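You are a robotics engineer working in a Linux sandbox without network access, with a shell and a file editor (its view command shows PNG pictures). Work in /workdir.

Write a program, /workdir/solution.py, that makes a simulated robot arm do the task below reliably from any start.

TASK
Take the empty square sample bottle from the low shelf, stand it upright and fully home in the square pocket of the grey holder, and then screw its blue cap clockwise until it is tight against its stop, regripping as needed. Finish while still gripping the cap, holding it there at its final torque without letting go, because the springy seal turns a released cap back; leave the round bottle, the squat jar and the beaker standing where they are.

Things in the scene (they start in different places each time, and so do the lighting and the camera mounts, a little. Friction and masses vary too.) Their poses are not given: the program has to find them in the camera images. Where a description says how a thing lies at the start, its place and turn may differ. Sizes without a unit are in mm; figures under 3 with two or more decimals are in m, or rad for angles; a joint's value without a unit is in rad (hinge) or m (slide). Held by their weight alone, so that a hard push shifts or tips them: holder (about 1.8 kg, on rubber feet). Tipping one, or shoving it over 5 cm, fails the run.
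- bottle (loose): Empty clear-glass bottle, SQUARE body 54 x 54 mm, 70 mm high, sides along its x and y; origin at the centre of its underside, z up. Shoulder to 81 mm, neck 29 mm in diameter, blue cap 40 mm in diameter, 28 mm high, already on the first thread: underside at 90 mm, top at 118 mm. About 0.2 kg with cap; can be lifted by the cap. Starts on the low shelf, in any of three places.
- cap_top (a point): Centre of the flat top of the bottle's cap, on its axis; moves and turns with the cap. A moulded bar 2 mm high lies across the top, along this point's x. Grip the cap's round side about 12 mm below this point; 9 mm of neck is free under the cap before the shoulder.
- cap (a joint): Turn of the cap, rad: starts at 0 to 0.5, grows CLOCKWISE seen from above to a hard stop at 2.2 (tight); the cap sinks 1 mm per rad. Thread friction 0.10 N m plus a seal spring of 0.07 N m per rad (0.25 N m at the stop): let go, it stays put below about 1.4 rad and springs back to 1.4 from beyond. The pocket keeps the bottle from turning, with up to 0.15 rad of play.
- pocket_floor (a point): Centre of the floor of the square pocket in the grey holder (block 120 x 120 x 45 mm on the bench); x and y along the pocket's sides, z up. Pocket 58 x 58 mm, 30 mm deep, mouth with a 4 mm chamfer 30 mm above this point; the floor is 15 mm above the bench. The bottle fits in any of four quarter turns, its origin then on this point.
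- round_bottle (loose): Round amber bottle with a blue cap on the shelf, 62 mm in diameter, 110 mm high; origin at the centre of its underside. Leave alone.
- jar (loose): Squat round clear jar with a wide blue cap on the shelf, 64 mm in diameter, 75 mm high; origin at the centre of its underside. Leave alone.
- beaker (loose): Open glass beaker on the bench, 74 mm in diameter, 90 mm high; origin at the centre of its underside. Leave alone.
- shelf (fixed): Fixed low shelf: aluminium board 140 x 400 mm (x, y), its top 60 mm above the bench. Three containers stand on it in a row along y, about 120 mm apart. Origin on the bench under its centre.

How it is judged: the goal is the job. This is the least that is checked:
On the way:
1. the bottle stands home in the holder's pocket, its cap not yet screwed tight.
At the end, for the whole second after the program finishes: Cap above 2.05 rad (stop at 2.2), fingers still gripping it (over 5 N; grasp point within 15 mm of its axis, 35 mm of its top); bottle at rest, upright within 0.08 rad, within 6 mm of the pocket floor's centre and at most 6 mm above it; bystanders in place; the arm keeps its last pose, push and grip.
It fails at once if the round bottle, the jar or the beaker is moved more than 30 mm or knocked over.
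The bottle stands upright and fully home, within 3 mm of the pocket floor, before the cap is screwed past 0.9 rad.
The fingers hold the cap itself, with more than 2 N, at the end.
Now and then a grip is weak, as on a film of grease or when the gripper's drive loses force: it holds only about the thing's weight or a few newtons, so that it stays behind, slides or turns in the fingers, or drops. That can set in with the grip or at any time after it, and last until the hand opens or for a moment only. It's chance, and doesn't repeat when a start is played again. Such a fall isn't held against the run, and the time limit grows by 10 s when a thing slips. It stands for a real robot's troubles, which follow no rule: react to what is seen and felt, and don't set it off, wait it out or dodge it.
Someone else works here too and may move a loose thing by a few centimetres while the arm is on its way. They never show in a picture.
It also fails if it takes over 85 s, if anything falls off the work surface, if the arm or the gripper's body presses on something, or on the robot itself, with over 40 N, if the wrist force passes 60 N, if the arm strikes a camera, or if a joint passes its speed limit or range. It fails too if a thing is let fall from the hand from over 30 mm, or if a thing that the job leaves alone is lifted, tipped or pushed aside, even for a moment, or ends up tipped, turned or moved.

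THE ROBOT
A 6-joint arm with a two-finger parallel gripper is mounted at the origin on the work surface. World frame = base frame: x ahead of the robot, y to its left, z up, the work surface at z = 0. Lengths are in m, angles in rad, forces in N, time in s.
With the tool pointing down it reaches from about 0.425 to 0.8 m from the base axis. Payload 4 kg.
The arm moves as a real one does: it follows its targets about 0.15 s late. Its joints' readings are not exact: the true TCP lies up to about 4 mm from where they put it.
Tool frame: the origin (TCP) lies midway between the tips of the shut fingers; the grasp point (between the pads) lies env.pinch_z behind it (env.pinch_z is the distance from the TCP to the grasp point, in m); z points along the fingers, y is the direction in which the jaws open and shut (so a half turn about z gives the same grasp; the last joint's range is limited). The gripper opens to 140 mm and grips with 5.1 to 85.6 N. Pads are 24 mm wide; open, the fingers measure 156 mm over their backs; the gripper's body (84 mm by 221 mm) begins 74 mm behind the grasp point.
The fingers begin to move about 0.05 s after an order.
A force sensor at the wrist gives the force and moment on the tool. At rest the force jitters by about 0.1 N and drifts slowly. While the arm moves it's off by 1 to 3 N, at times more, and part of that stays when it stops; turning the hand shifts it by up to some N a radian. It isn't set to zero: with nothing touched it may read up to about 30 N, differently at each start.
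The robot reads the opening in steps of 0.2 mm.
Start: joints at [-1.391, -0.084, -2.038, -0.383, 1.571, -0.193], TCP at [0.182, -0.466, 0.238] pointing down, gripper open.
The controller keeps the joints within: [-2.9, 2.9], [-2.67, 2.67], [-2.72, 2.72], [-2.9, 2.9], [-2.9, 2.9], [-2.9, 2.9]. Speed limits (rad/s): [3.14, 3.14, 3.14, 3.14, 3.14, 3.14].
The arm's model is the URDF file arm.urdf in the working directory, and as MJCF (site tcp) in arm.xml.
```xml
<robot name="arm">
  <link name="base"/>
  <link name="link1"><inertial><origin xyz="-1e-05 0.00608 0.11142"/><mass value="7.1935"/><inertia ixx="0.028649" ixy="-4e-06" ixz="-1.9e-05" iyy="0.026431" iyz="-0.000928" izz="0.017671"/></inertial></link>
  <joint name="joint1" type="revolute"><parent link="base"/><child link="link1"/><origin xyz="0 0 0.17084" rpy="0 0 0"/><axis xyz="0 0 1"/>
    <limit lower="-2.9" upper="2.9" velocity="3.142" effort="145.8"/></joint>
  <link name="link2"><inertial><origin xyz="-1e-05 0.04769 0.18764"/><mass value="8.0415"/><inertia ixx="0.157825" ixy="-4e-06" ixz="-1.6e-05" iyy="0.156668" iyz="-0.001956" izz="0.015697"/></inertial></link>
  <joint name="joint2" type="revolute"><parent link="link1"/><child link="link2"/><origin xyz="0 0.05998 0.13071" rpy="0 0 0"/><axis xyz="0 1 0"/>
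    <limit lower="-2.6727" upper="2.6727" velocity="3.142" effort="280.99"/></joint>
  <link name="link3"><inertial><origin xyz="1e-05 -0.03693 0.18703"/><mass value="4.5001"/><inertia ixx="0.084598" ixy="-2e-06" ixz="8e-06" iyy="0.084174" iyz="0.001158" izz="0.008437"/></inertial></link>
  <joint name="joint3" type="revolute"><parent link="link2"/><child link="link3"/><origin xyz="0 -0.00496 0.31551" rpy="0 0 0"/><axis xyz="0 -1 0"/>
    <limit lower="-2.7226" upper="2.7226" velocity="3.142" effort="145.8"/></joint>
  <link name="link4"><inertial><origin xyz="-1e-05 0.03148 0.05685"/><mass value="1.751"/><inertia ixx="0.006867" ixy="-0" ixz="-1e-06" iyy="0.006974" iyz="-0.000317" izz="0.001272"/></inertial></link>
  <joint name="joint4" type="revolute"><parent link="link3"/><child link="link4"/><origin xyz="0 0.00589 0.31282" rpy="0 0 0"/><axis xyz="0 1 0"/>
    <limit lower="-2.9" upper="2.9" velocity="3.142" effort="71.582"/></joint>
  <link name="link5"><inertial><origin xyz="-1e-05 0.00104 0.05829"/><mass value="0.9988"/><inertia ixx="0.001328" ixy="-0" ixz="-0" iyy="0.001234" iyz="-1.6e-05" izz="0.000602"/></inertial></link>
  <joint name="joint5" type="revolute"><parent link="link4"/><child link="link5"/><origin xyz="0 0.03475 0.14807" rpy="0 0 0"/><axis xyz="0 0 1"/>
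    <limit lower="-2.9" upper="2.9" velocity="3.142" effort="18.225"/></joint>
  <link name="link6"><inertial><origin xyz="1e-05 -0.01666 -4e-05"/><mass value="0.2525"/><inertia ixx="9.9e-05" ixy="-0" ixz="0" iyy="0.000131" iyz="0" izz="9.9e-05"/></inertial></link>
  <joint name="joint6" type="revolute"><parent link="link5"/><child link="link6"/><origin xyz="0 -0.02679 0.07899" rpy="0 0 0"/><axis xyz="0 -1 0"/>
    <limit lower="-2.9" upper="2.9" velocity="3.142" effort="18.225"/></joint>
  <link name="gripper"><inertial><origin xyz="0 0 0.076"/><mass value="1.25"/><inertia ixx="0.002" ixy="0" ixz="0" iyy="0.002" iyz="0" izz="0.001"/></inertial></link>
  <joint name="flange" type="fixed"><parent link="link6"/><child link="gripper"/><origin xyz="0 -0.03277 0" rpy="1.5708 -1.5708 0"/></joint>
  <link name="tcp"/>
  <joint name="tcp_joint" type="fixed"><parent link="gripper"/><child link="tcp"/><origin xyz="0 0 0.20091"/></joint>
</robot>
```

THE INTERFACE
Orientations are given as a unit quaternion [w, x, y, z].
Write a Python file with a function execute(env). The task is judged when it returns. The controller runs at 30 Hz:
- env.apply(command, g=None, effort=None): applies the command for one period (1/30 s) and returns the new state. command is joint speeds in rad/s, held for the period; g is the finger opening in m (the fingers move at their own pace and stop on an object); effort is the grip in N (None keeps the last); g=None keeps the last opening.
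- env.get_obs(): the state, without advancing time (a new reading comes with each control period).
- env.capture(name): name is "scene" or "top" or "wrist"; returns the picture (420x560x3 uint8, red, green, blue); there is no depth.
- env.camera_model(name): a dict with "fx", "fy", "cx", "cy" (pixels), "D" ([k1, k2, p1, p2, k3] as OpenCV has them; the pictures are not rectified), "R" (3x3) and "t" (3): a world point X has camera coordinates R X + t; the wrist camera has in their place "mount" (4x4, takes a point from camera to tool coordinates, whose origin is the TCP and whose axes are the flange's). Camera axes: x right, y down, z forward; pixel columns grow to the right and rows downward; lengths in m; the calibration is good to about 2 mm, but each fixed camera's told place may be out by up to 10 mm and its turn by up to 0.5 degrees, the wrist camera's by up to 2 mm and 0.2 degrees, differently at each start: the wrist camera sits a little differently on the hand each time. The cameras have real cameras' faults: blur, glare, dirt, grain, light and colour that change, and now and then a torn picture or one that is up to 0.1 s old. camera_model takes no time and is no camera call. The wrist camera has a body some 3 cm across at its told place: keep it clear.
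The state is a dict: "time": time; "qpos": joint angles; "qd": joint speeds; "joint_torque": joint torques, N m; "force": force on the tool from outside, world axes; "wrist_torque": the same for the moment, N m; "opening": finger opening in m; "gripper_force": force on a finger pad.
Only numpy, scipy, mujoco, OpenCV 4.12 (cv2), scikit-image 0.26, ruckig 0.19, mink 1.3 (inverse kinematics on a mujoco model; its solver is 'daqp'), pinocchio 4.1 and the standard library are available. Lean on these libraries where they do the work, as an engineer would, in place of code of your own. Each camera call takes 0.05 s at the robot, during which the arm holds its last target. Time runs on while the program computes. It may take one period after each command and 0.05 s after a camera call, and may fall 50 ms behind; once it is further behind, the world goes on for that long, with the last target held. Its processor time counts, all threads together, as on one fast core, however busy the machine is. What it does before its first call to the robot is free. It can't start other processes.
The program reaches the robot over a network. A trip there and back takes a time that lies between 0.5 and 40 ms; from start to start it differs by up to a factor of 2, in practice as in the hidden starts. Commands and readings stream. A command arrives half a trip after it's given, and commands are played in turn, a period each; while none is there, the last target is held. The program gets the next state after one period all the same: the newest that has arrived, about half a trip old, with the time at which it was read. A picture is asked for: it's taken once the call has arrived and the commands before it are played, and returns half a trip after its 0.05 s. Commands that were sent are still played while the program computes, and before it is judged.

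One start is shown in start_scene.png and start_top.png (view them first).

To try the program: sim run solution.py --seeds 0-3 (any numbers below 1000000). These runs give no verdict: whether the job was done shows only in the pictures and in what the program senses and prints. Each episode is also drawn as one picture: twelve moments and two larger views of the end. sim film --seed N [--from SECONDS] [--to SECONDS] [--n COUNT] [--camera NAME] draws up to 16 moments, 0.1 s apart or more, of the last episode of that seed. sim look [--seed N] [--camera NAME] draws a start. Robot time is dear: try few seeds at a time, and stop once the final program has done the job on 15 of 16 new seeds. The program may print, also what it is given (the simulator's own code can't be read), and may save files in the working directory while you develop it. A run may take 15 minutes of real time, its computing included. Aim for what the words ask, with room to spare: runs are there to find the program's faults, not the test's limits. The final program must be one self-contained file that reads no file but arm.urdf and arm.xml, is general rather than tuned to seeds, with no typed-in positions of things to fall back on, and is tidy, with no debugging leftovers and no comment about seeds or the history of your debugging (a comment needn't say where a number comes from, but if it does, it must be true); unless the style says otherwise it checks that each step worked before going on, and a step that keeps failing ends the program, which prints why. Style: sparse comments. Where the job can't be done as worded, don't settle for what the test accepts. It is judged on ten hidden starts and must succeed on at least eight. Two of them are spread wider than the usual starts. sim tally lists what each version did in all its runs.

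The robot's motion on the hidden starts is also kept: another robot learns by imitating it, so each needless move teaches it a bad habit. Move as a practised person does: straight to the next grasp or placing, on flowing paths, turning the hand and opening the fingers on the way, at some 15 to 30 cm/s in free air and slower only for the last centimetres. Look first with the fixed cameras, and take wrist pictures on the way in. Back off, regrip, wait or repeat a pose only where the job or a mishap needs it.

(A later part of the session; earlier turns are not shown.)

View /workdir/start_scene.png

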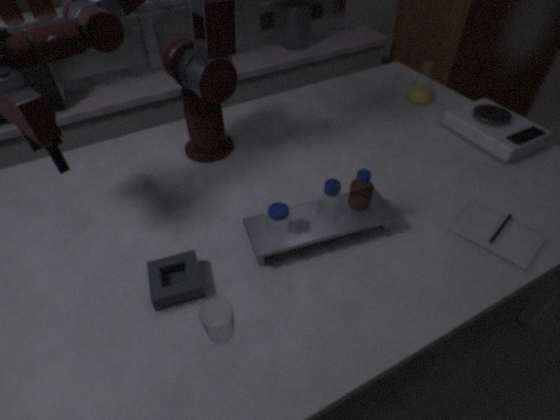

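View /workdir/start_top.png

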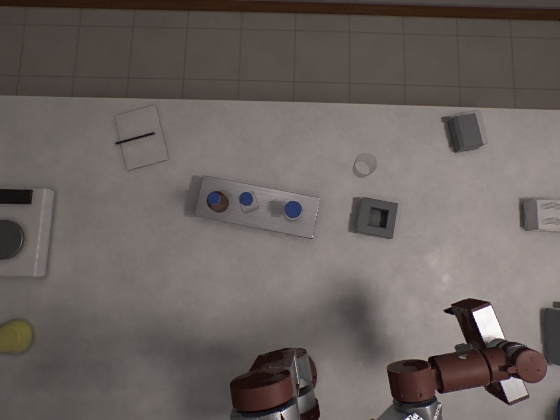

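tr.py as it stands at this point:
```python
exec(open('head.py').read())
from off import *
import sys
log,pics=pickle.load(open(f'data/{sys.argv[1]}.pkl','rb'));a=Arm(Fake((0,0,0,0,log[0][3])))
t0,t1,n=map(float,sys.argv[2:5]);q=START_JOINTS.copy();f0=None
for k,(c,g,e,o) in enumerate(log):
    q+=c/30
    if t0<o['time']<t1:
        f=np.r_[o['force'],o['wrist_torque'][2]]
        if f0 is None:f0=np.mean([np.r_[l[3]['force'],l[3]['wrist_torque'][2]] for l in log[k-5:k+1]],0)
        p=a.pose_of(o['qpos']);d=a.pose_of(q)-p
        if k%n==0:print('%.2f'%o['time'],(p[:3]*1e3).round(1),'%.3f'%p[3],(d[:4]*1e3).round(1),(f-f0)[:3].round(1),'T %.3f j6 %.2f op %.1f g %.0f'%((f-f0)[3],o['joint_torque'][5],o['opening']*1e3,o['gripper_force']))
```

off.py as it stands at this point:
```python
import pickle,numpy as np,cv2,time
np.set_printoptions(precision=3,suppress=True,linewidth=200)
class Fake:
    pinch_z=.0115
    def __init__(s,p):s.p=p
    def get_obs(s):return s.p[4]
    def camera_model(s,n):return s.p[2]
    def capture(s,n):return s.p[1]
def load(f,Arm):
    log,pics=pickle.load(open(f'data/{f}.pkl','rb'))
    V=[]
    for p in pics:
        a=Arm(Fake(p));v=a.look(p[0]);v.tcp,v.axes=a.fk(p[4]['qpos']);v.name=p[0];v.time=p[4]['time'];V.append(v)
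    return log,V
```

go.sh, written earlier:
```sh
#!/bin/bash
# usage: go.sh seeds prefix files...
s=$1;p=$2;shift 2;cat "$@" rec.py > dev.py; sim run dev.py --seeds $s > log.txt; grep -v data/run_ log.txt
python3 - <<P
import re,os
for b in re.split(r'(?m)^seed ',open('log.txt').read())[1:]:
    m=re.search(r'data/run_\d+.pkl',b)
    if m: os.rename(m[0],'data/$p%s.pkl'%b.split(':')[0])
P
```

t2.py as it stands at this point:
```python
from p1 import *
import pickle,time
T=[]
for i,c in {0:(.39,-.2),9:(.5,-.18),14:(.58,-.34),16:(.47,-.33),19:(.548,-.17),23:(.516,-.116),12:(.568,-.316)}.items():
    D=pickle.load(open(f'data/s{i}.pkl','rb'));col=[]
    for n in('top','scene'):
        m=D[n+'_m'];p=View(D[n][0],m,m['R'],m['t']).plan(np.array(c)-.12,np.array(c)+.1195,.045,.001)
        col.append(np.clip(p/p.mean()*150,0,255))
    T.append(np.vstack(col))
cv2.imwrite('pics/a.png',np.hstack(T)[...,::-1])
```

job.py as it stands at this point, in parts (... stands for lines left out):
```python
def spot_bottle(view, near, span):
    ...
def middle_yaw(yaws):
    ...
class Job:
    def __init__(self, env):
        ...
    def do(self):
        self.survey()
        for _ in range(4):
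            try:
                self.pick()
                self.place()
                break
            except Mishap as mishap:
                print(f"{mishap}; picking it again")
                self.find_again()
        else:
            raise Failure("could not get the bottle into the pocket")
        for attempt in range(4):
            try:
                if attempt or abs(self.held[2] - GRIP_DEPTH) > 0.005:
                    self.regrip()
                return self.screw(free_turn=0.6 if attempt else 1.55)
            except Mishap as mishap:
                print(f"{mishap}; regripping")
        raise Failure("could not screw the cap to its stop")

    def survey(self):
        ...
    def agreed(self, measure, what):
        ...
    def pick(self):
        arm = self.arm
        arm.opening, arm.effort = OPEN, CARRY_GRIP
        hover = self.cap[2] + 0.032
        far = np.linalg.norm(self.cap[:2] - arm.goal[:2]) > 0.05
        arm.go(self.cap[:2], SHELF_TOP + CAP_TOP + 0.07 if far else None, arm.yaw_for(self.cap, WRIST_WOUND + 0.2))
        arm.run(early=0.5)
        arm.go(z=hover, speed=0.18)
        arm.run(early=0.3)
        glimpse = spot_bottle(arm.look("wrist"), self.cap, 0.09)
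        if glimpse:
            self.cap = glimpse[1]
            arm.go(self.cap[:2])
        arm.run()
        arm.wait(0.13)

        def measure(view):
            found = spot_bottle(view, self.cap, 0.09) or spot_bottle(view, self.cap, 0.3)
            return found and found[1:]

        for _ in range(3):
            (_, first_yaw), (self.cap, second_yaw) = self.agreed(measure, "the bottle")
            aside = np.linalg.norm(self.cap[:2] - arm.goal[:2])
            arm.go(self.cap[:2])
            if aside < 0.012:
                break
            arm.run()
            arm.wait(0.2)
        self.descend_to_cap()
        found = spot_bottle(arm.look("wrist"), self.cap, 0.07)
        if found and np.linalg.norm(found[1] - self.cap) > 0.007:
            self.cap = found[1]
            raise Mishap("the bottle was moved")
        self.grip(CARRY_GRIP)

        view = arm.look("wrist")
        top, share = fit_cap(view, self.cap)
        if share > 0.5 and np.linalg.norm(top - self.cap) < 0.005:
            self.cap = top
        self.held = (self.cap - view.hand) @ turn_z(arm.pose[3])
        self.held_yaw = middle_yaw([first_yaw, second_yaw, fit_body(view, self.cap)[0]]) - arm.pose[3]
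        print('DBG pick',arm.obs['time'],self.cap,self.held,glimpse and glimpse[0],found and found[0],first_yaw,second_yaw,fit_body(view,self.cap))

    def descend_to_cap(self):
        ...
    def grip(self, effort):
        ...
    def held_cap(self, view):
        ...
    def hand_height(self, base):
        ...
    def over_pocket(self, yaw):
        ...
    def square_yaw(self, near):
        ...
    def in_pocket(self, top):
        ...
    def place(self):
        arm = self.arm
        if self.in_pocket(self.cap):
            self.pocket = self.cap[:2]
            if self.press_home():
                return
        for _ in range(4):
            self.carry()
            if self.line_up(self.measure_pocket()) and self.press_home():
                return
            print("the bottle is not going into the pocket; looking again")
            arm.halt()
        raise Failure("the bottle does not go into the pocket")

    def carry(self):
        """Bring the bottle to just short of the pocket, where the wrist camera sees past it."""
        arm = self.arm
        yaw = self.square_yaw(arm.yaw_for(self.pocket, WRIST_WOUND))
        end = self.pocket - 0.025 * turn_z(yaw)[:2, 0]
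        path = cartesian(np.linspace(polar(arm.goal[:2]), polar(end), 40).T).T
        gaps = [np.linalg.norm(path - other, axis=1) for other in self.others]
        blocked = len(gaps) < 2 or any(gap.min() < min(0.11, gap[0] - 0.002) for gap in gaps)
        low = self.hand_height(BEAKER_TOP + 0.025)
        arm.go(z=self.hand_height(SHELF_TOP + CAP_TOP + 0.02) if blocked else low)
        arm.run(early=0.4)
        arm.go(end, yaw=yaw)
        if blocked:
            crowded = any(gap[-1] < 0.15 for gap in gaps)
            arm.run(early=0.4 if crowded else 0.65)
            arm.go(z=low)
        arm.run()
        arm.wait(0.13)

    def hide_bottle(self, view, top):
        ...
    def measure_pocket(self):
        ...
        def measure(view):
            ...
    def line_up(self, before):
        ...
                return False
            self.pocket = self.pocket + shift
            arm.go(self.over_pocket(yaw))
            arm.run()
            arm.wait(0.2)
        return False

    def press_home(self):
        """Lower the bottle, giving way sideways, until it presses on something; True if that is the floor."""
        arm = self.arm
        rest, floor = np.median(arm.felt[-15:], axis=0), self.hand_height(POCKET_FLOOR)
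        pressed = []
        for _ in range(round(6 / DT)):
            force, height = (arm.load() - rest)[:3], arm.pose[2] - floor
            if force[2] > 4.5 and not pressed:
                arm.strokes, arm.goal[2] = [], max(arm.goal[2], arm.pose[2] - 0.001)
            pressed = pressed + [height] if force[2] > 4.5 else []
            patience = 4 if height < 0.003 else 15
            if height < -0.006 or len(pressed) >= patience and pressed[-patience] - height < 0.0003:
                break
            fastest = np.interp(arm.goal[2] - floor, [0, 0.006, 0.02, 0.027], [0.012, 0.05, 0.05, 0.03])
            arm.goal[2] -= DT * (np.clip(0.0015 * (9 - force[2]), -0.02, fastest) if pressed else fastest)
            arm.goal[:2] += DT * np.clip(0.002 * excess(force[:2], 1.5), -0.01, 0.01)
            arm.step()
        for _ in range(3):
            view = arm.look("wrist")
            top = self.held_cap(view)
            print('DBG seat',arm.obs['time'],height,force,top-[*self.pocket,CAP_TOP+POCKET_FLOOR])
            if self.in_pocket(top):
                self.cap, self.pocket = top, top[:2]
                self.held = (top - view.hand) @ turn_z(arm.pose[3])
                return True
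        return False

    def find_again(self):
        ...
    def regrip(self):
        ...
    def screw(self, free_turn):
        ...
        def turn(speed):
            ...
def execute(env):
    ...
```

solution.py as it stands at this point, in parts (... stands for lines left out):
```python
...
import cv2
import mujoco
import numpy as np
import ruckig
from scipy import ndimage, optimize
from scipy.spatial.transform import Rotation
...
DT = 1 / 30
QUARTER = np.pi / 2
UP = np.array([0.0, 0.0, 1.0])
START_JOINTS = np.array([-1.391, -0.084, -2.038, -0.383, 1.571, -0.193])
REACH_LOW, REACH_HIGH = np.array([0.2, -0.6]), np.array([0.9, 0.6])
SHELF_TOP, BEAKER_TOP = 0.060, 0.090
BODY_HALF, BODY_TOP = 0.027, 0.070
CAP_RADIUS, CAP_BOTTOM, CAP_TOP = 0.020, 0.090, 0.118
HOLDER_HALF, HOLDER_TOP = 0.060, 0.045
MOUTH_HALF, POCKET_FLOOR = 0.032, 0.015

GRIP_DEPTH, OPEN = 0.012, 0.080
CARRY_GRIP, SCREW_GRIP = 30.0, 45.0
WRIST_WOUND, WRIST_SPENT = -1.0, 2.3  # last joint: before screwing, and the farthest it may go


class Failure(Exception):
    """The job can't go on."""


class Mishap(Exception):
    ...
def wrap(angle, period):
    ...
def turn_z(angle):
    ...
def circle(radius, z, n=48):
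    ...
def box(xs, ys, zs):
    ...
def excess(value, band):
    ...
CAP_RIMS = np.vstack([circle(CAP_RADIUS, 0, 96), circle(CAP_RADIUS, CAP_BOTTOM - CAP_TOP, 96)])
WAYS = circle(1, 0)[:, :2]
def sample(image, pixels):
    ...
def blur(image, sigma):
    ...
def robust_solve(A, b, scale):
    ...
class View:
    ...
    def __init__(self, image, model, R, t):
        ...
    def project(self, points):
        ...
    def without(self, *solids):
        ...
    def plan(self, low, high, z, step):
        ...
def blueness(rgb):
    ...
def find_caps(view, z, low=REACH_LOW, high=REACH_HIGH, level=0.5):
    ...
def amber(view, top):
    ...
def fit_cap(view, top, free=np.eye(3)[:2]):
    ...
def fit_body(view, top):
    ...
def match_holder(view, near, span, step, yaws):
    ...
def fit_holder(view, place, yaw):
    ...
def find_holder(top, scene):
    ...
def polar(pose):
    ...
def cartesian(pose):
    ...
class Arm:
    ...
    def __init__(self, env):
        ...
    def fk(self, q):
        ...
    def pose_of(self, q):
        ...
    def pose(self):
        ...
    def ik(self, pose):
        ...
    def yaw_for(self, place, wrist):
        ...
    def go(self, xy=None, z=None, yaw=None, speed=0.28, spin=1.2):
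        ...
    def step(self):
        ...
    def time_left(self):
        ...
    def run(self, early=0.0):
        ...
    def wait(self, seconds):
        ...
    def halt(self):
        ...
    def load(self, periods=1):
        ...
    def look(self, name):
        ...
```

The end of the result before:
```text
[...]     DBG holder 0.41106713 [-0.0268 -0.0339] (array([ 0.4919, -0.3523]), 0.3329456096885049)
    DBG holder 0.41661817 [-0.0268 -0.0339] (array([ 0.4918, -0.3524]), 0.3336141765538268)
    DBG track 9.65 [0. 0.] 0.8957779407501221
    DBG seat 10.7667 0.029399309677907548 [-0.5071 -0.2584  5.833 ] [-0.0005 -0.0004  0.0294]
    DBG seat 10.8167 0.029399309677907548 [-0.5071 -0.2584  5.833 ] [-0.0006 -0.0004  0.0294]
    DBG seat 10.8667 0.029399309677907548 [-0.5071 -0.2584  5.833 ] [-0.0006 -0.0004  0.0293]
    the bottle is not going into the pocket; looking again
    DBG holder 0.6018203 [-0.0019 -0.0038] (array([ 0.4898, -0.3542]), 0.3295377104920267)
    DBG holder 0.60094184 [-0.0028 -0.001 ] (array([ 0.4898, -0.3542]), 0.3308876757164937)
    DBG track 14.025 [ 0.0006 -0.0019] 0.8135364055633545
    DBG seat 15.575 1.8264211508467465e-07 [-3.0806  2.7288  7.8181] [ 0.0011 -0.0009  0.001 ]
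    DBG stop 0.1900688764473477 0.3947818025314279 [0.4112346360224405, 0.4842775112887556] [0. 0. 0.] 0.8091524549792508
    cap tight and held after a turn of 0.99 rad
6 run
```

```bash
cd /workdir; python3 tr.py g13 9.6 11.3 2; echo; python3 tr.py g13 14.2 19 2; echo; python3 tr.py g12 14.3 17 2; cat > t5.py <<'E'
exec(open('head.py').read())
from off import *
R=[]
for f in('g12','g13'):
    log,V=load(f,Arm);print([v.time for v in V])
    R.append(np.hstack([cv2.resize(np.clip(v.rgb[100:330,190:370]/np.median(v.rgb)*150,0,255).astype('u1'),None,fx=1.8,fy=1.8) for v in[V[k] for k in(6,8,11,14,-1)]]))
cv2.imwrite('pics/a.png',np.vstack(R)[...,::-1])
E
python3 t5.py
```

View /workdir/pics/a.png

```text
9.68 [ 491.2 -350.7  166.7] 1.016 [ 0.8 -0.8 -3.7  0.5] [-0.   0.5 -0.8] T -0.003 j6 -0.17 op 39.5 g 30
9.75 [ 491.6 -350.9  164.5] 1.016 [ 0.4 -0.6 -3.8  0.2] [-0.2  0.7  0. ] T 0.001 j6 -0.15 op 39.5 g 30
9.82 [ 492.4 -351.8  163.9] 1.016 [-0.5  0.3 -5.2  0.1] [-0.2  0.   1. ] T -0.004 j6 -0.14 op 39.5 g 30
9.88 [ 492.5 -352.   162.1] 1.016 [-0.6  0.5 -5.4  0.2] [0.2 0.5 0.8] T -0.011 j6 -0.15 op 39.5 g 30
9.95 [ 492.3 -351.7  159.5] 1.016 [-0.4  0.2 -4.8  0.1] [-0.1  0.6  0.3] T 0.004 j6 -0.16 op 39.5 g 30
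10.02 [ 492.2 -351.6  157.2] 1.016 [-0.2  0.1 -4.5  0.2] [-0.   0.6  0. ] T 0.004 j6 -0.17 op 39.5 g 30
10.08 [ 492.2 -351.6  155.2] 1.016 [-0.2  0.1 -4.4  0.2] [-0.1  0.2  0.3] T -0.003 j6 -0.14 op 39.5 g 30
10.15 [ 492.2 -351.6  153.2] 1.016 [-0.3  0.1 -4.5  0.1] [0.4 0.4 0.2] T -0.004 j6 -0.18 op 39.5 g 30
10.22 [ 492.2 -351.9  151.4] 1.016 [-0.2  0.4 -4.7  0.2] [-1.7  1.2  4.9] T 0.010 j6 -0.19 op 39.5 g 30
10.28 [ 492.8 -352.8  151.1] 1.016 [-1.   1.3 -0.8  0.2] [-4.7  2.4 11.2] T 0.056 j6 -0.16 op 39.5 g 30
10.35 [ 492.7 -353.1  150.6] 1.016 [-1.3  1.8 -0.1  0.2] [-6.   2.7 12.9] T 0.072 j6 -0.06 op 39.5 g 30
10.42 [ 492.6 -352.7  151. ] 1.016 [-1.8  1.4 -0.2 -0.1] [-4.3  2.1  9.9] T 0.050 j6 -0.08 op 39.5 g 30
10.48 [ 492.4 -352.3  151.4] 1.016 [-1.8  1.  -0.6 -0.4] [-2.3  1.5  6.5] T 0.034 j6 -0.14 op 39.5 g 30
10.55 [ 491.9 -352.   151.4] 1.016 [-1.5  0.7 -0.9 -0.4] [-1.9  0.9  5.9] T 0.015 j6 -0.18 op 39.5 g 30
10.62 [ 491.7 -351.8  151.4] 1.016 [-1.3  0.5 -1.3 -0.3] [-1.2  0.4  5.6] T 0.002 j6 -0.17 op 39.5 g 30
10.68 [ 491.5 -351.8  151.2] 1.016 [-1.   0.5 -1.5 -0.1] [-0.9  0.2  6.4] T 0.007 j6 -0.15 op 39.5 g 30
10.90 [ 491.2 -351.8  151. ] 1.016 [-0. -0.  0. -0.] [-0.8 -0.3  7.4] T -0.001 j6 -0.17 op 39.5 g 30
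10.97 [ 491.2 -351.8  151. ] 1.016 [-0.   0.   0.8 -0. ] [-0.6  0.2  7.3] T -0.009 j6 -0.14 op 39.5 g 30
11.03 [ 491.2 -351.8  151.1] 1.016 [-0.1 -0.   3.7 -0. ] [-0.3 -0.2  6.4] T -0.007 j6 -0.06 op 39.5 g 30
11.10 [ 491.  -351.3  151.5] 1.016 [ 0.2 -0.5  9.7  0.1] [ 1.6 -1.2  2.2] T -0.052 j6 -0.03 op 39.5 g 30
11.17 [ 489.6 -349.7  152.5] 1.016 [ 1.5 -2.  18.4 -0.2] [ 0.3  0.6 -1.9] T -0.002 j6 0.04 op 39.5 g 30
11.23 [ 489.  -349.3  157.7] 1.016 [ 2.2 -2.5 24.8 -0.2] [ 0.   0.9 -2.3] T -0.007 j6 0.04 op 39.5 g 30

14.26 [ 491.5 -354.9  162.3] -0.558 [-0.8  0.7 -5.6  0.3] [ 0.8 -0.2  0.3] T 0.008 j6 0.16 op 39.5 g 30
14.32 [ 491.2 -354.5  159.7] -0.558 [-0.5  0.3 -5.   0.2] [-0.1  0.1 -0.7] T 0.005 j6 0.13 op 39.5 g 30
14.39 [ 491.1 -354.3  157.4] -0.558 [-0.4  0.1 -4.6  0.1] [ 0.7  0.1 -0.2] T -0.005 j6 0.19 op 39.5 g 30
14.46 [ 491.1 -354.3  155.3] -0.558 [-0.4  0.1 -4.6  0.1] [ 0.4 -0.4  0.2] T -0.003 j6 0.16 op 39.5 g 30
14.53 [ 491.1 -354.3  153.3] -0.558 [-0.4  0.  -4.5  0. ] [ 0.6  0.6 -0.2] T 0.000 j6 0.15 op 39.5 g 30
14.59 [ 491.1 -354.2  151.2] -0.558 [-0.3 -0.  -4.5 -0. ] [ 0.9 -0.1 -0.2] T 0.002 j6 0.14 op 39.5 g 30
14.66 [ 491.  -354.2  149.1] -0.558 [-0.3 -0.1 -4.9 -0. ] [ 0.2 -0.2 -0. ] T 0.009 j6 0.17 op 39.5 g 30
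14.72 [ 491.1 -354.2  146.9] -0.558 [-0.3 -0.  -5.8 -0. ] [0.1 0.  0.6] T 0.013 j6 0.17 op 39.5 g 30
14.79 [ 491.1 -354.2  144.4] -0.558 [-0.4  0.  -6.6 -0. ] [ 0.1 -0.4  0.8] T 0.021 j6 0.15 op 39.5 g 30
14.86 [ 491.1 -354.2  141.4] -0.558 [-0.4  0.  -6.9 -0. ] [-0.1 -0.2  0.1] T 0.005 j6 0.17 op 39.5 g 30
14.93 [ 491.  -354.1  138. ] -0.558 [-0.3 -0.1 -6.8 -0. ] [ 0.6 -0.7  0.7] T -0.012 j6 0.18 op 39.5 g 30
14.99 [ 490.9 -354.1  134.6] -0.558 [-0.2 -0.2 -6.7 -0. ] [ 0.2 -0.2 -0.1] T -0.001 j6 0.15 op 39.5 g 30
15.06 [ 490.9 -354.1  131.2] -0.558 [-0.2 -0.2 -6.4 -0. ] [ 0.  -0.8  0.2] T 0.005 j6 0.19 op 39.5 g 30
15.12 [ 490.9 -354.1  128. ] -0.558 [-0.2 -0.2 -5.   0. ] [ 0.5 -0.1 -0.1] T 0.015 j6 0.16 op 39.5 g 30
15.19 [ 490.8 -353.9  125.1] -0.558 [-0.  -0.3 -3.3 -0. ] [-0.5 -0.4 -0.4] T -0.005 j6 0.15 op 39.5 g 30
15.26 [ 490.7 -353.9  123.1] -0.558 [-0.  -0.4 -2.1  0. ] [ 0.4  0.2 -0.2] T -0.001 j6 0.21 op 39.5 g 30
15.32 [ 490.9 -354.   122. ] -0.558 [-0.2 -0.2 -1.8 -0. ] [-0.3  0.2  1.4] T 0.004 j6 0.19 op 39.5 g 30
15.39 [ 491.4 -354.5  122.1] -0.558 [-0.7  0.3 -2.7 -0.1] [-0.8  1.1  4.1] T 0.009 j6 0.17 op 39.5 g 30
15.46 [ 491.7 -354.8  121.8] -0.558 [-1.   0.6 -1.  -0.1] [-2.   2.1  7.5] T 0.018 j6 0.17 op 39.5 g 30
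15.53 [ 491.8 -354.9  121.8] -0.558 [-1.2  0.8 -1.2 -0.1] [-2.7  2.4  8.6] T 0.016 j6 0.18 op 39.5 g 30
15.64 [ 491.7 -354.8  121.7] -0.558 [ -1.2   0.8  -1.1 -13.1] [-2.8  2.2  8.8] T 0.020 j6 0.27 op 39.3 g 45
15.71 [ 491.8 -354.8  121.7] -0.564 [ -1.2   0.7  -1.2 -38.7] [-2.3  2.3  8.7] T 0.074 j6 0.46 op 39.3 g 45
15.78 [ 491.8 -354.6  121.7] -0.580 [ -1.3   0.5  -1.2 -70.9] [-1.6  2.5  8.8] T 0.125 j6 0.56 op 39.3 g 45
15.84 [ 491.8 -354.6  121.7] -0.612 [  -1.3    0.5   -1.3 -106. ] [-2.3  2.5  8.7] T 0.123 j6 0.67 op 39.3 g 45
15.91 [ 491.7 -354.7  121.6] -0.660 [  -1.3    0.5   -1.3 -137.9] [-2.1  2.7  8.1] T 0.158 j6 0.67 op 39.3 g 45
15.97 [ 491.6 -354.7  121.6] -0.723 [  -1.2    0.4   -1.3 -154.9] [-2.1  2.4  7.9] T 0.188 j6 0.52 op 39.3 g 45
16.04 [ 491.5 -354.7  121.5] -0.795 [  -1.2    0.5   -1.4 -163. ] [-1.6  1.5  8.7] T 0.224 j6 0.47 op 39.3 g 45
16.11 [ 491.4 -354.8  121.5] -0.871 [  -1.2    0.4   -1.4 -166.9] [-1.6  1.7  8.3] T 0.262 j6 0.43 op 39.3 g 45
16.18 [ 491.3 -354.8  121.4] -0.949 [  -1.1    0.4   -1.4 -168.6] [-1.6  0.3  6.7] T 0.302 j6 0.40 op 39.3 g 45
16.24 [ 491.3 -354.8  121.4] -1.028 [  -1.1    0.5   -1.4 -169.5] [-2.8  0.2  6.3] T 0.351 j6 0.39 op 39.3 g 45
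16.31 [ 491.2 -354.9  121.3] -1.108 [  -1.1    0.5   -1.4 -169.8] [-2.6  1.2  5.6] T 0.391 j6 0.39 op 39.3 g 45
16.38 [ 491.1 -354.9  121.2] -1.188 [  -1.     0.5   -1.5 -170.1] [-1.8  0.9  6.8] T 0.444 j6 0.37 op 39.3 g 45
16.44 [ 491.  -354.9  121.2] -1.268 [  -1.     0.5   -1.5 -170.3] [-2.   1.   6.6] T 0.478 j6 0.43 op 39.3 g 45
16.51 [ 490.9 -354.9  121.1] -1.348 [  -0.9    0.5   -1.5 -170.3] [-3.2  1.5  6.5] T 0.518 j6 0.40 op 39.3 g 45
16.57 [ 490.8 -355.   121. ] -1.428 [  -0.9    0.5   -1.5 -170.3] [-2.4 -0.1  6.6] T 0.576 j6 0.42 op 39.3 g 45
16.64 [ 490.7 -355.   121. ] -1.507 [  -0.9    0.5   -1.5 -170.4] [-2.4  0.7  6.4] T 0.623 j6 0.41 op 39.3 g 45
16.71 [ 490.6 -355.   120.9] -1.587 [ -0.8   0.5  -1.4 -57.2] [-2.   0.6  6.2] T 0.662 j6 -0.19 op 39.3 g 45
16.77 [ 490.5 -355.   120.8] -1.623 [-0.6  0.5 -1.2 75.5] [-2.6  0.5  6.7] T 0.642 j6 -1.56 op 39.3 g 45
16.84 [ 490.6 -354.7  120.7] -1.595 [-0.7  0.3 -1.1 47.2] [-3.   1.4  6.1] T 0.473 j6 0.04 op 39.3 g 45
16.91 [ 490.5 -355.   120.8] -1.573 [-0.6  0.6 -1.2 20.7] [-0.6 -0.3  5.7] T 0.460 j6 0.04 op 39.3 g 45
16.98 [ 490.5 -354.9  120.7] -1.561 [-0.7  0.5 -1.1  5. ] [-1.  -0.2  5.6] T 0.438 j6 -0.07 op 39.3 g 45
17.04 [ 490.6 -355.   120.7] -1.558 [-0.7  0.5 -1.1 -3.1] [-1.5 -0.4  5.6] T 0.451 j6 -0.13 op 39.3 g 45
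17.11 [ 490.5 -355.   120.6] -1.558 [-0.7  0.6 -1.1 -7.4] [-1.9  0.1  6.3] T 0.442 j6 0.28 op 39.3 g 45
17.18 [ 490.5 -355.   120.6] -1.561 [-0.6  0.5 -1.  -9. ] [-2.   0.1  6.8] T 0.518 j6 0.21 op 39.3 g 45
17.24 [ 490.5 -354.9  120.5] -1.565 [-0.7  0.5 -1.  -7.9] [-2.2  0.2  8. ] T 0.533 j6 0.21 op 39.3 g 45
17.31 [ 490.5 -354.9  120.5] -1.568 [-0.7  0.5 -0.9 -6.6] [-1.9  0.3  7.6] T 0.535 j6 0.25 op 39.3 g 45
17.38 [ 490.5 -354.8  120.5] -1.571 [-0.7  0.4 -0.9 -5.8] [-2.1  0.6  7.8] T 0.539 j6 0.22 op 39.3 g 45
17.44 [ 490.6 -354.8  120.5] -1.574 [-0.7  0.4 -0.9 -5.3] [-2.2  0.4  8. ] T 0.545 j6 0.24 op 39.3 g 45
17.51 [ 490.6 -354.8  120.5] -1.576 [-0.7  0.4 -0.9 -5.2] [-2.2  0.8  8.1] T 0.556 j6 0.24 op 39.3 g 45
17.57 [ 490.6 -354.8  120.5] -1.578 [-0.7  0.3 -0.9 -5. ] [-2.   0.7  8.2] T 0.555 j6 0.22 op 39.3 g 45
17.64 [ 490.6 -354.8  120.5] -1.580 [-0.7  0.3 -0.9 -5. ] [-2.2  0.8  8. ] T 0.537 j6 0.23 op 39.3 g 45
17.71 [ 490.6 -354.7  120.5] -1.582 [-0.8  0.3 -0.9 -5.2] [-1.9  0.6  8.3] T 0.546 j6 0.19 op 39.3 g 45
17.77 [ 490.6 -354.7  120.5] -1.584 [-0.8  0.3 -0.9 -5.3] [-2.1  0.6  8.2] T 0.546 j6 0.25 op 39.3 g 45
17.84 [ 490.7 -354.7  120.5] -1.586 [-0.8  0.2 -0.9 -5.1] [-2.6  0.5  8. ] T 0.540 j6 0.20 op 39.3 g 45
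17.91 [ 490.7 -354.7  120.5] -1.588 [-0.8  0.2 -0.9 -5. ] [-2.5  1.   8.3] T 0.572 j6 0.26 op 39.3 g 45
17.98 [ 490.6 -354.7  120.4] -1.590 [-0.8  0.2 -0.9 -4.4] [-2.3  0.8  8.8] T 0.627 j6 0.33 op 39.3 g 45
18.04 [ 490.6 -354.6  120.4] -1.591 [-0.8  0.2 -0.9 -3.1] [-2.4  0.8  8.6] T 0.655 j6 0.28 op 39.3 g 45
18.11 [ 490.6 -354.7  120.4] -1.592 [-0.8  0.2 -0.9 -2.2] [-2.3  1.1  8.5] T 0.676 j6 0.31 op 39.3 g 45
18.18 [ 490.6 -354.6  120.4] -1.593 [-0.8  0.2 -0.9 -1.8] [-2.6  1.   8.5] T 0.661 j6 0.34 op 39.3 g 45
18.24 [ 490.6 -354.7  120.4] -1.593 [-0.8  0.2 -0.9 -1.5] [-2.3  0.7  8.7] T 0.671 j6 0.36 op 39.3 g 45

14.33 [ 572.9 -326.   121.8] 1.060 [-0.8  0.1 -2.9  0. ] [-1.6  1.1  3.4] T -0.008 j6 0.11 op 39.5 g 30
14.40 [ 573.1 -326.3  121.6] 1.060 [-1.1  0.4 -1.1  0. ] [-2.7  1.6  6.2] T -0.017 j6 0.11 op 39.5 g 30
14.52 [ 573.  -326.2  121.5] 1.060 [-1.2  0.3 -1.1 -4.4] [-2.9  1.8  6.8] T -0.016 j6 0.09 op 39.3 g 45
14.58 [ 573.1 -326.2  121.6] 1.058 [ -1.2   0.3  -1.2 -24.9] [-2.8  2.1  6.2] T 0.036 j6 0.38 op 39.3 g 45
14.65 [ 573.2 -326.1  121.6] 1.047 [ -1.3   0.2  -1.2 -54.4] [-1.1  2.1  5.6] T 0.051 j6 0.49 op 39.3 g 45
14.72 [ 573.3 -326.1  121.6] 1.024 [ -1.4   0.1  -1.4 -88.6] [0.8 1.  4. ] T 0.179 j6 0.68 op 39.3 g 45
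14.78 [ 573.3 -326.1  121.6] 0.984 [  -1.3    0.1   -1.4 -124.4] [ 0.6 -0.1  4.1] T 0.179 j6 0.68 op 39.3 g 45
14.85 [ 573.3 -326.1  121.6] 0.928 [  -1.3    0.1   -1.5 -148.2] [ 1.1 -0.5  3.5] T 0.211 j6 0.66 op 39.3 g 45
14.92 [ 573.3 -326.2  121.6] 0.860 [  -1.2    0.1   -1.6 -160. ] [ 1.  -1.4  3. ] T 0.233 j6 0.55 op 39.3 g 45
14.98 [ 573.3 -326.2  121.6] 0.785 [  -1.2    0.1   -1.6 -165.5] [ 1.4 -1.8  1.8] T 0.240 j6 0.49 op 39.3 g 45
15.05 [ 573.3 -326.3  121.6] 0.708 [  -1.1    0.1   -1.7 -168. ] [ 1.5 -1.9  1.4] T 0.296 j6 0.50 op 39.3 g 45
15.12 [ 573.3 -326.3  121.5] 0.629 [  -1.1    0.1   -1.7 -169.1] [ 1.7 -1.1  1.8] T 0.314 j6 0.44 op 39.3 g 45
15.18 [ 573.3 -326.4  121.5] 0.549 [  -1.1    0.1   -1.7 -169.6] [ 1.4 -1.2  1.8] T 0.364 j6 0.44 op 39.3 g 45
15.25 [ 573.4 -326.5  121.4] 0.470 [  -1.1    0.1   -1.7 -169.9] [ 2.2 -1.8  1.4] T 0.388 j6 0.43 op 39.3 g 45
15.32 [ 573.4 -326.5  121.3] 0.390 [  -1.2    0.2   -1.8 -169.9] [ 3.1 -1.7  2.1] T 0.404 j6 0.42 op 39.3 g 45
15.38 [ 573.4 -326.5  121.2] 0.310 [  -1.1    0.1   -1.7 -170. ] [ 1.9 -0.7  2. ] T 0.429 j6 0.43 op 39.3 g 45
15.45 [ 573.4 -326.5  121.2] 0.230 [  -1.2    0.    -1.7 -170.2] [ 1.8 -1.2  1.7] T 0.495 j6 0.47 op 39.3 g 45
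15.52 [ 573.4 -326.6  121.1] 0.150 [  -1.2    0.1   -1.7 -170.2] [ 1.9 -2.   2.5] T 0.529 j6 0.44 op 39.3 g 45
15.58 [ 573.5 -326.7  121. ] 0.070 [ -1.2   0.2  -1.6 -57. ] [ 3.1 -1.7  1.8] T 0.555 j6 -0.17 op 39.3 g 45
15.65 [ 573.5 -326.8  121. ] 0.034 [-1.2  0.3 -1.5 75.6] [ 2.6 -1.6  2.6] T 0.523 j6 -1.49 op 39.3 g 45
15.72 [ 573.4 -326.8  121. ] 0.061 [-1.2  0.4 -1.5 47. ] [ 1.9 -2.1  2.4] T 0.358 j6 0.02 op 39.3 g 45
15.78 [ 573.4 -326.8  121. ] 0.084 [-1.2  0.4 -1.5 19.1] [ 1.5 -1.2  2.6] T 0.346 j6 0.07 op 39.3 g 45
15.85 [ 573.4 -326.8  121. ] 0.095 [-1.2  0.3 -1.5  3.2] [ 1.6 -1.2  2.6] T 0.339 j6 -0.03 op 39.3 g 45
15.92 [ 573.4 -326.8  120.9] 0.097 [-1.2  0.4 -1.5 -4.5] [ 1.5 -1.3  3.3] T 0.336 j6 -0.09 op 39.3 g 45
15.98 [ 573.4 -326.8  120.9] 0.097 [-1.2  0.3 -1.5 -9.2] [ 1.7 -1.3  3.8] T 0.376 j6 0.28 op 39.3 g 45
16.05 [ 573.4 -326.8  120.9] 0.093 [ -1.2   0.3  -1.4 -10.2] [ 2.2 -1.9  4.3] T 0.471 j6 0.34 op 39.3 g 45
16.12 [ 573.4 -326.8  120.8] 0.089 [-1.2  0.3 -1.4 -8.4] [ 2.3 -1.7  4.8] T 0.561 j6 0.36 op 39.3 g 45
16.18 [ 573.4 -326.8  120.8] 0.085 [-1.2  0.3 -1.4 -4.7] [ 2.7 -1.6  5.2] T 0.545 j6 0.35 op 39.3 g 45
16.25 [ 573.4 -326.8  120.8] 0.083 [-1.1  0.3 -1.3 -2.6] [ 3.  -1.7  5.7] T 0.541 j6 0.33 op 39.3 g 45
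16.32 [ 573.4 -326.8  120.8] 0.082 [-1.1  0.3 -1.3 -1.7] [ 2.7 -1.6  5.5] T 0.548 j6 0.35 op 39.3 g 45
16.38 [ 573.4 -326.8  120.8] 0.082 [-1.1  0.3 -1.3 -1.2] [ 3.1 -2.   5.6] T 0.543 j6 0.37 op 39.3 g 45
16.45 [ 573.4 -326.8  120.8] 0.082 [-1.1  0.3 -1.3 -1. ] [ 2.9 -1.9  5.6] T 0.535 j6 0.38 op 39.3 g 45
16.52 [ 573.3 -326.8  120.8] 0.082 [-1.1  0.3 -1.3 -1.1] [ 2.7 -1.9  5.5] T 0.555 j6 0.36 op 39.3 g 45
[0.05, 0.1, 3.4583, 3.9417, 3.9917, 4.775, 5.1667, 8.95, 9.0, 9.75, 10.9083, 10.9583, 11.0083, 12.0917, 12.15, 12.9333, 14.4833]
[0.05, 0.1, 3.4917, 4.0083, 4.0583, 4.8417, 5.225, 8.875, 8.9333, 9.65, 10.7667, 10.8167, 10.8667, 13.1833, 13.2417, 14.025, 15.575]
```

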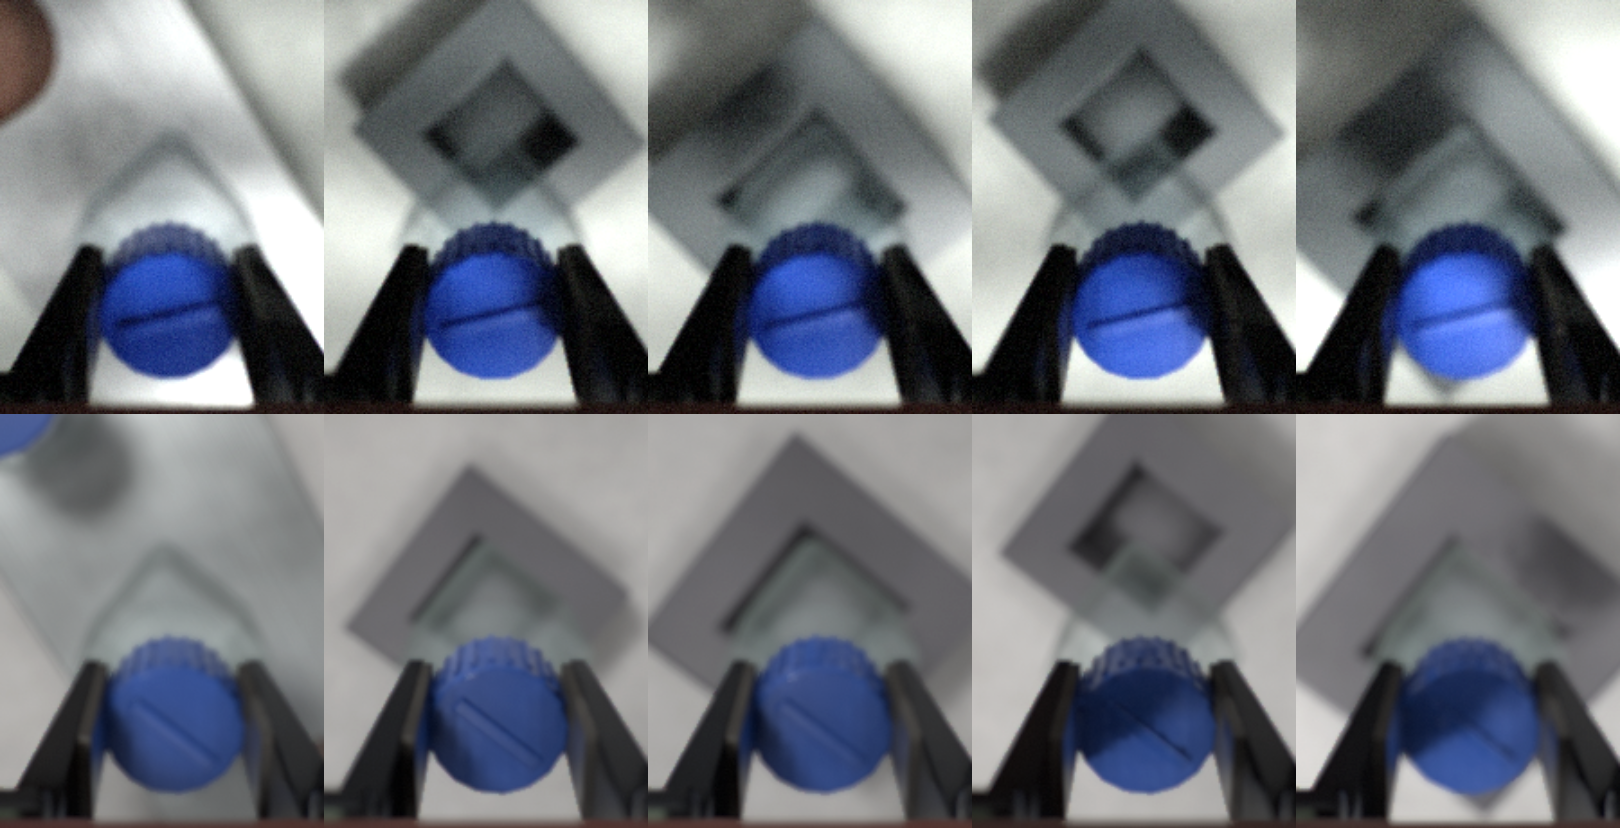

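```bash
cd /workdir; python3 - <<'E'
s=open('job.py').read()
a,b=s.index('        for _ in range(4):\n            for _ in range(3):\n                view'),s.index('    def press_home')
s=s[:a]+'''        was, last = self.pocket, None
        for _ in range(9):
            view = arm.look("wrist")
            self.hide_bottle(view, view.hand + turn_z(arm.pose[3]) @ self.held)
            shift, likeness = track_holder(before, view, was, self.pocket_yaw)
            print('DBG track',arm.obs['time'],shift,likeness)
            if likeness < 0.35:
                continue
            if np.linalg.norm(was + shift - self.pocket) < (0.005 if self.pocket is was else 0.0015):
                return True
            if last is not None and np.linalg.norm(shift - last) < 0.003:
                self.pocket = was + shift
                arm.go(self.over_pocket(yaw))
                arm.run()
                arm.wait(0.2)
            last = shift
        return False

'''+s[b:]
s=s.replace('''        yaw = self.square_yaw(arm.yaw_for(self.pocket, WRIST_WOUND))
''','''        wrist = np.clip(arm.q[5], WRIST_WOUND - 0.1, WRIST_WOUND + 0.1)
        yaw = self.square_yaw(arm.yaw_for(self.pocket, wrist))
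''').replace('WRIST_WOUND + 0.2','WRIST_WOUND + 0.4')
open('job.py','w').write(s)
s=open('head.py').read()
s=s.replace('= -1.0, 2.3','= -1.2, 2.3').replace('''    _, best, _, (j, i) = cv2.minMaxLoc(likeness)
    return turn_z(yaw)[:2, :2] @ [i - reach, j - reach] * step, best''','''    _, best, _, (j, i) = cv2.minMaxLoc(cv2.resize(likeness, None, fx=5, fy=5, interpolation=cv2.INTER_LANCZOS4))
    return turn_z(yaw)[:2, :2] @ ((np.array([i, j]) - 2) / 5 - reach) * step, best''')
open('head.py','w').write(s)
E
cat > probe2.py <<'E'

def execute(env):
    j=Job(env);a=j.arm;j.survey();j.pick();j.place()
    a.go(z=j.hand_height(POCKET_FLOOR+.008));a.run();a.wait(.4);c=a.goal[:2].copy();W=[]
    for k in (0,2,1,3):
        d=turn_z(j.pocket_yaw+k*QUARTER)[:2,0];f0=a.load(6)
        while (a.load(2)-f0)[:2]@d>-1.3 and (a.goal[:2]-c)@d<.008:a.goal[:2]+=d*.004*DT;a.step()
        W.append((a.pose[:2]-c)@d);a.go(c);a.run();a.wait(.4)
    t=c+turn_z(j.pocket_yaw)[:2,:2]@[(W[0]-W[1])/2,(W[2]-W[3])/2]
    print('TRUE %.5f %.5f %.4f'%(*t,a.goal[3]),np.array(W)*1e3)
    rng=np.random.default_rng(int(t[0]*1e6))
    for off in(.003,.005):
        a.go(z=j.hand_height(HOLDER_TOP+.006));a.run();d=turn_z(j.pocket_yaw+rng.integers(4)*QUARTER)[:2,0];a.go(t+off*d);a.run();a.wait(.4)
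        m0=a.obs['wrist_torque'];f0=a.obs['force'];ok=j.press_home()
        print('RIM',off,d,ok,a.obs['time'],'%.4f'%(a.pose[2]-j.hand_height(POCKET_FLOOR)),a.obs['force']-f0,a.obs['wrist_torque']-m0)
E
./go.sh 12-23 h head.py job.py probe2.py > out_h.txt; grep -E 'seed.*ran|peaks|TRUE|RIM|again|Error|stopped' out_h.txt | sed 's/peaks.*limit)//'
```

```text
seed 12: ran (26.91 s, 0.05 s of it while the program computed)
  : {'wrist_N': 10.51, 'joint_speed': 0.26}
    the bottle is not going into the pocket; looking again
    TRUE 0.57112 -0.32468 1.0568 [2.4084 3.0267 4.0434 1.1328]
    RIM 0.003 [ 0.2165 -0.9763] False 23.6583 0.0306 [-0.5932  1.4748  8.3903] [ 0.3427  0.1106 -0.0056]
    RIM 0.005 [ 0.2165 -0.9763] False 25.6083 0.0307 [0.0116 1.714  8.1743] [ 0.3091 -0.0525 -0.0064]
seed 13: ran (27.06 s, 0.11 s of it while the program computed)
  : {'wrist_N': 11.67, 'joint_speed': 0.24}; upsets: ['holder was moved 32 mm at 1.3 s']
    the bottle is not going into the pocket; looking again
    TRUE 0.48960 -0.35229 1.0191 [2.243  3.6582 2.2608 3.2346]
    RIM 0.003 [-0.3301  0.944 ] False 23.7083 0.0296 [-1.1438 -0.6515  7.4627] [0.0833 0.3995 0.028 ]
    RIM 0.005 [-0.3301  0.944 ] False 25.7 0.0296 [-1.4285 -0.2214  8.0516] [0.1718 0.5555 0.0251]
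seed 14: ran (23.06 s, 0.05 s of it while the program computed)
  : {'wrist_N': 7.25, 'joint_speed': 0.17}
    TRUE 0.56875 -0.32892 1.0232 [1.8401 3.9125 3.3912 1.8439]
    RIM 0.003 [-0.4563  0.8898] False 19.675 0.0297 [-1.2619  0.1332  8.2632] [0.1746 0.5406 0.0308]
    RIM 0.005 [ 0.4563 -0.8898] False 21.7583 0.0301 [-1.1357  1.782   8.4825] [ 0.4508  0.3379 -0.007 ]
seed 15: ran (22.7 s, 0.05 s of it while the program computed)
  : {'wrist_N': 14.24, 'joint_speed': 0.21}
    TRUE 0.41252 -0.18406 0.9602 [2.6628 2.7544 2.7564 2.551 ]
    RIM 0.003 [0.8789 0.477 ] False 19.3083 0.0296 [-1.4044 -0.619   8.3578] [-0.0562  0.2924  0.0194]
    RIM 0.005 [-0.8789 -0.477 ] False 21.4 0.0301 [0.3233 0.1195 6.4918] [ 0.1279 -0.008  -0.0017]
seed 16: ran (23.35 s, 0.05 s of it while the program computed)
  : {'wrist_N': 9.0, 'joint_speed': 0.25}; upsets: ['holder was moved 20 mm at 1.2 s']
    TRUE 0.49755 -0.35602 0.4831 [3.858  2.4839 3.8715 1.2954]
    RIM 0.003 [-0.5128  0.8585] False 20.0 0.0300 [-0.0554  0.4619  7.6197] [0.2895 0.2692 0.0116]
    RIM 0.005 [-0.8585 -0.5128] False 22.05 0.0301 [1.3253 0.9991 7.9467] [ 0.2049 -0.1542 -0.0108]
seed 17: ran (24.96 s, 0.05 s of it while the program computed)
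  : {'wrist_N': 9.23, 'joint_speed': 0.23}
    TRUE 0.49508 -0.35348 0.8252 [2.1741 3.4432 2.6082 2.4172]
    RIM 0.003 [-0.3949 -0.9187] False 21.5667 0.0295 [-0.2627  1.9123  8.043 ] [ 0.4785  0.2413 -0.0288]
    RIM 0.005 [ 0.9187 -0.3949] False 23.6583 0.0295 [-1.3548  0.6831  7.8204] [0.143  0.3253 0.0035]
seed 18: ran (23.07 s)
  : {'wrist_N': 10.91, 'joint_speed': 0.26}; upsets: ['holder was moved 35 mm at 7.7 s']
    TRUE 0.49014 -0.09290 0.4746 [2.8463 3.159  2.4289 2.9881]
    RIM 0.003 [ 0.9022 -0.4313] False 19.8167 0.0300 [-1.9618  0.9171  8.3081] [0.2206 0.4195 0.0113]
    RIM 0.005 [ 0.9022 -0.4313] False 21.7667 0.0300 [-1.2926  0.5639  8.0976] [ 0.0693  0.232  -0.0103]
seed 19: ran (25.12 s, 0.1 s of it while the program computed)
  : {'wrist_N': 11.22, 'joint_speed': 0.26}
    the bottle is not going into the pocket; looking again
    TRUE 0.54218 -0.18988 0.7830 [3.4727 1.4884 2.8167 1.1656]
    RIM 0.003 [0.4998 0.8661] False 21.6833 0.0296 [-1.4576 -1.2989  8.6469] [-0.1642  0.3057 -0.0091]
    RIM 0.005 [-0.4998 -0.8661] False 23.7667 0.0299 [0.8116 1.1471 7.6683] [ 0.2532  0.0245 -0.0292]
seed 20: ran (22.22 s, 0.05 s of it while the program computed)
  : {'wrist_N': 12.16, 'joint_speed': 0.23}; upsets: ['holder was moved 26 mm at 1.3 s']
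    TRUE 0.43788 -0.18038 0.6567 [4.3506 1.1988 3.5591 1.8262]
    RIM 0.003 [ 0.999  -0.0447] False 18.45 0.0299 [-1.4335  0.093   7.9362] [-0.0275  0.2656 -0.0038]
    RIM 0.005 [ 0.999  -0.0447] False 20.875 0.0299 [-2.1744  0.0434 10.0356] [0.0354 0.3911 0.0005]
seed 21: ran (25.77 s, 0.05 s of it while the program computed)
  : {'wrist_N': 12.47, 'joint_speed': 0.24}
    TRUE 0.44655 -0.13681 -0.0308 [2.8673 2.2381 3.4369 3.3465]
    RIM 0.003 [ 0.9976 -0.0692] False 22.3833 0.0295 [-1.8384  0.1476  9.8225] [ 0.109   0.404  -0.0105]
    RIM 0.005 [-0.9976  0.0692] False 24.4667 0.0297 [0.1824 0.5242 7.4926] [ 0.2359 -0.0314  0.0045]
seed 22: ran (21.8 s, 0.05 s of it while the program computed)
  : {'wrist_N': 12.26, 'joint_speed': 0.18}
    TRUE 0.44140 -0.25448 0.2834 [2.5836 3.0836 3.6977 1.924 ]
    RIM 0.003 [ 0.9315 -0.3637] False 18.5417 0.0303 [-0.9977  0.0392  7.8925] [ 0.0132  0.2553 -0.0202]
    RIM 0.005 [ 0.9315 -0.3637] False 20.5 0.0305 [-0.9648  0.1643  7.7153] [ 0.02    0.2591 -0.0033]
seed 23: ran (24.22 s, 0.05 s of it while the program computed)
  : {'wrist_N': 10.5, 'joint_speed': 0.23}; upsets: ['holder was moved 27 mm at 1.8 s']
    TRUE 0.53936 -0.09627 0.2106 [2.8578 2.8162 3.9931 1.3267]
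    RIM 0.003 [-0.5494 -0.8356] False 20.9 0.0301 [-1.0817  1.9521  8.5646] [ 0.4666  0.3184 -0.0328]
    RIM 0.005 [ 0.8356 -0.5494] False 22.925 0.0303 [-1.3758  0.7247  8.7724] [0.1109 0.2671 0.0094]
```

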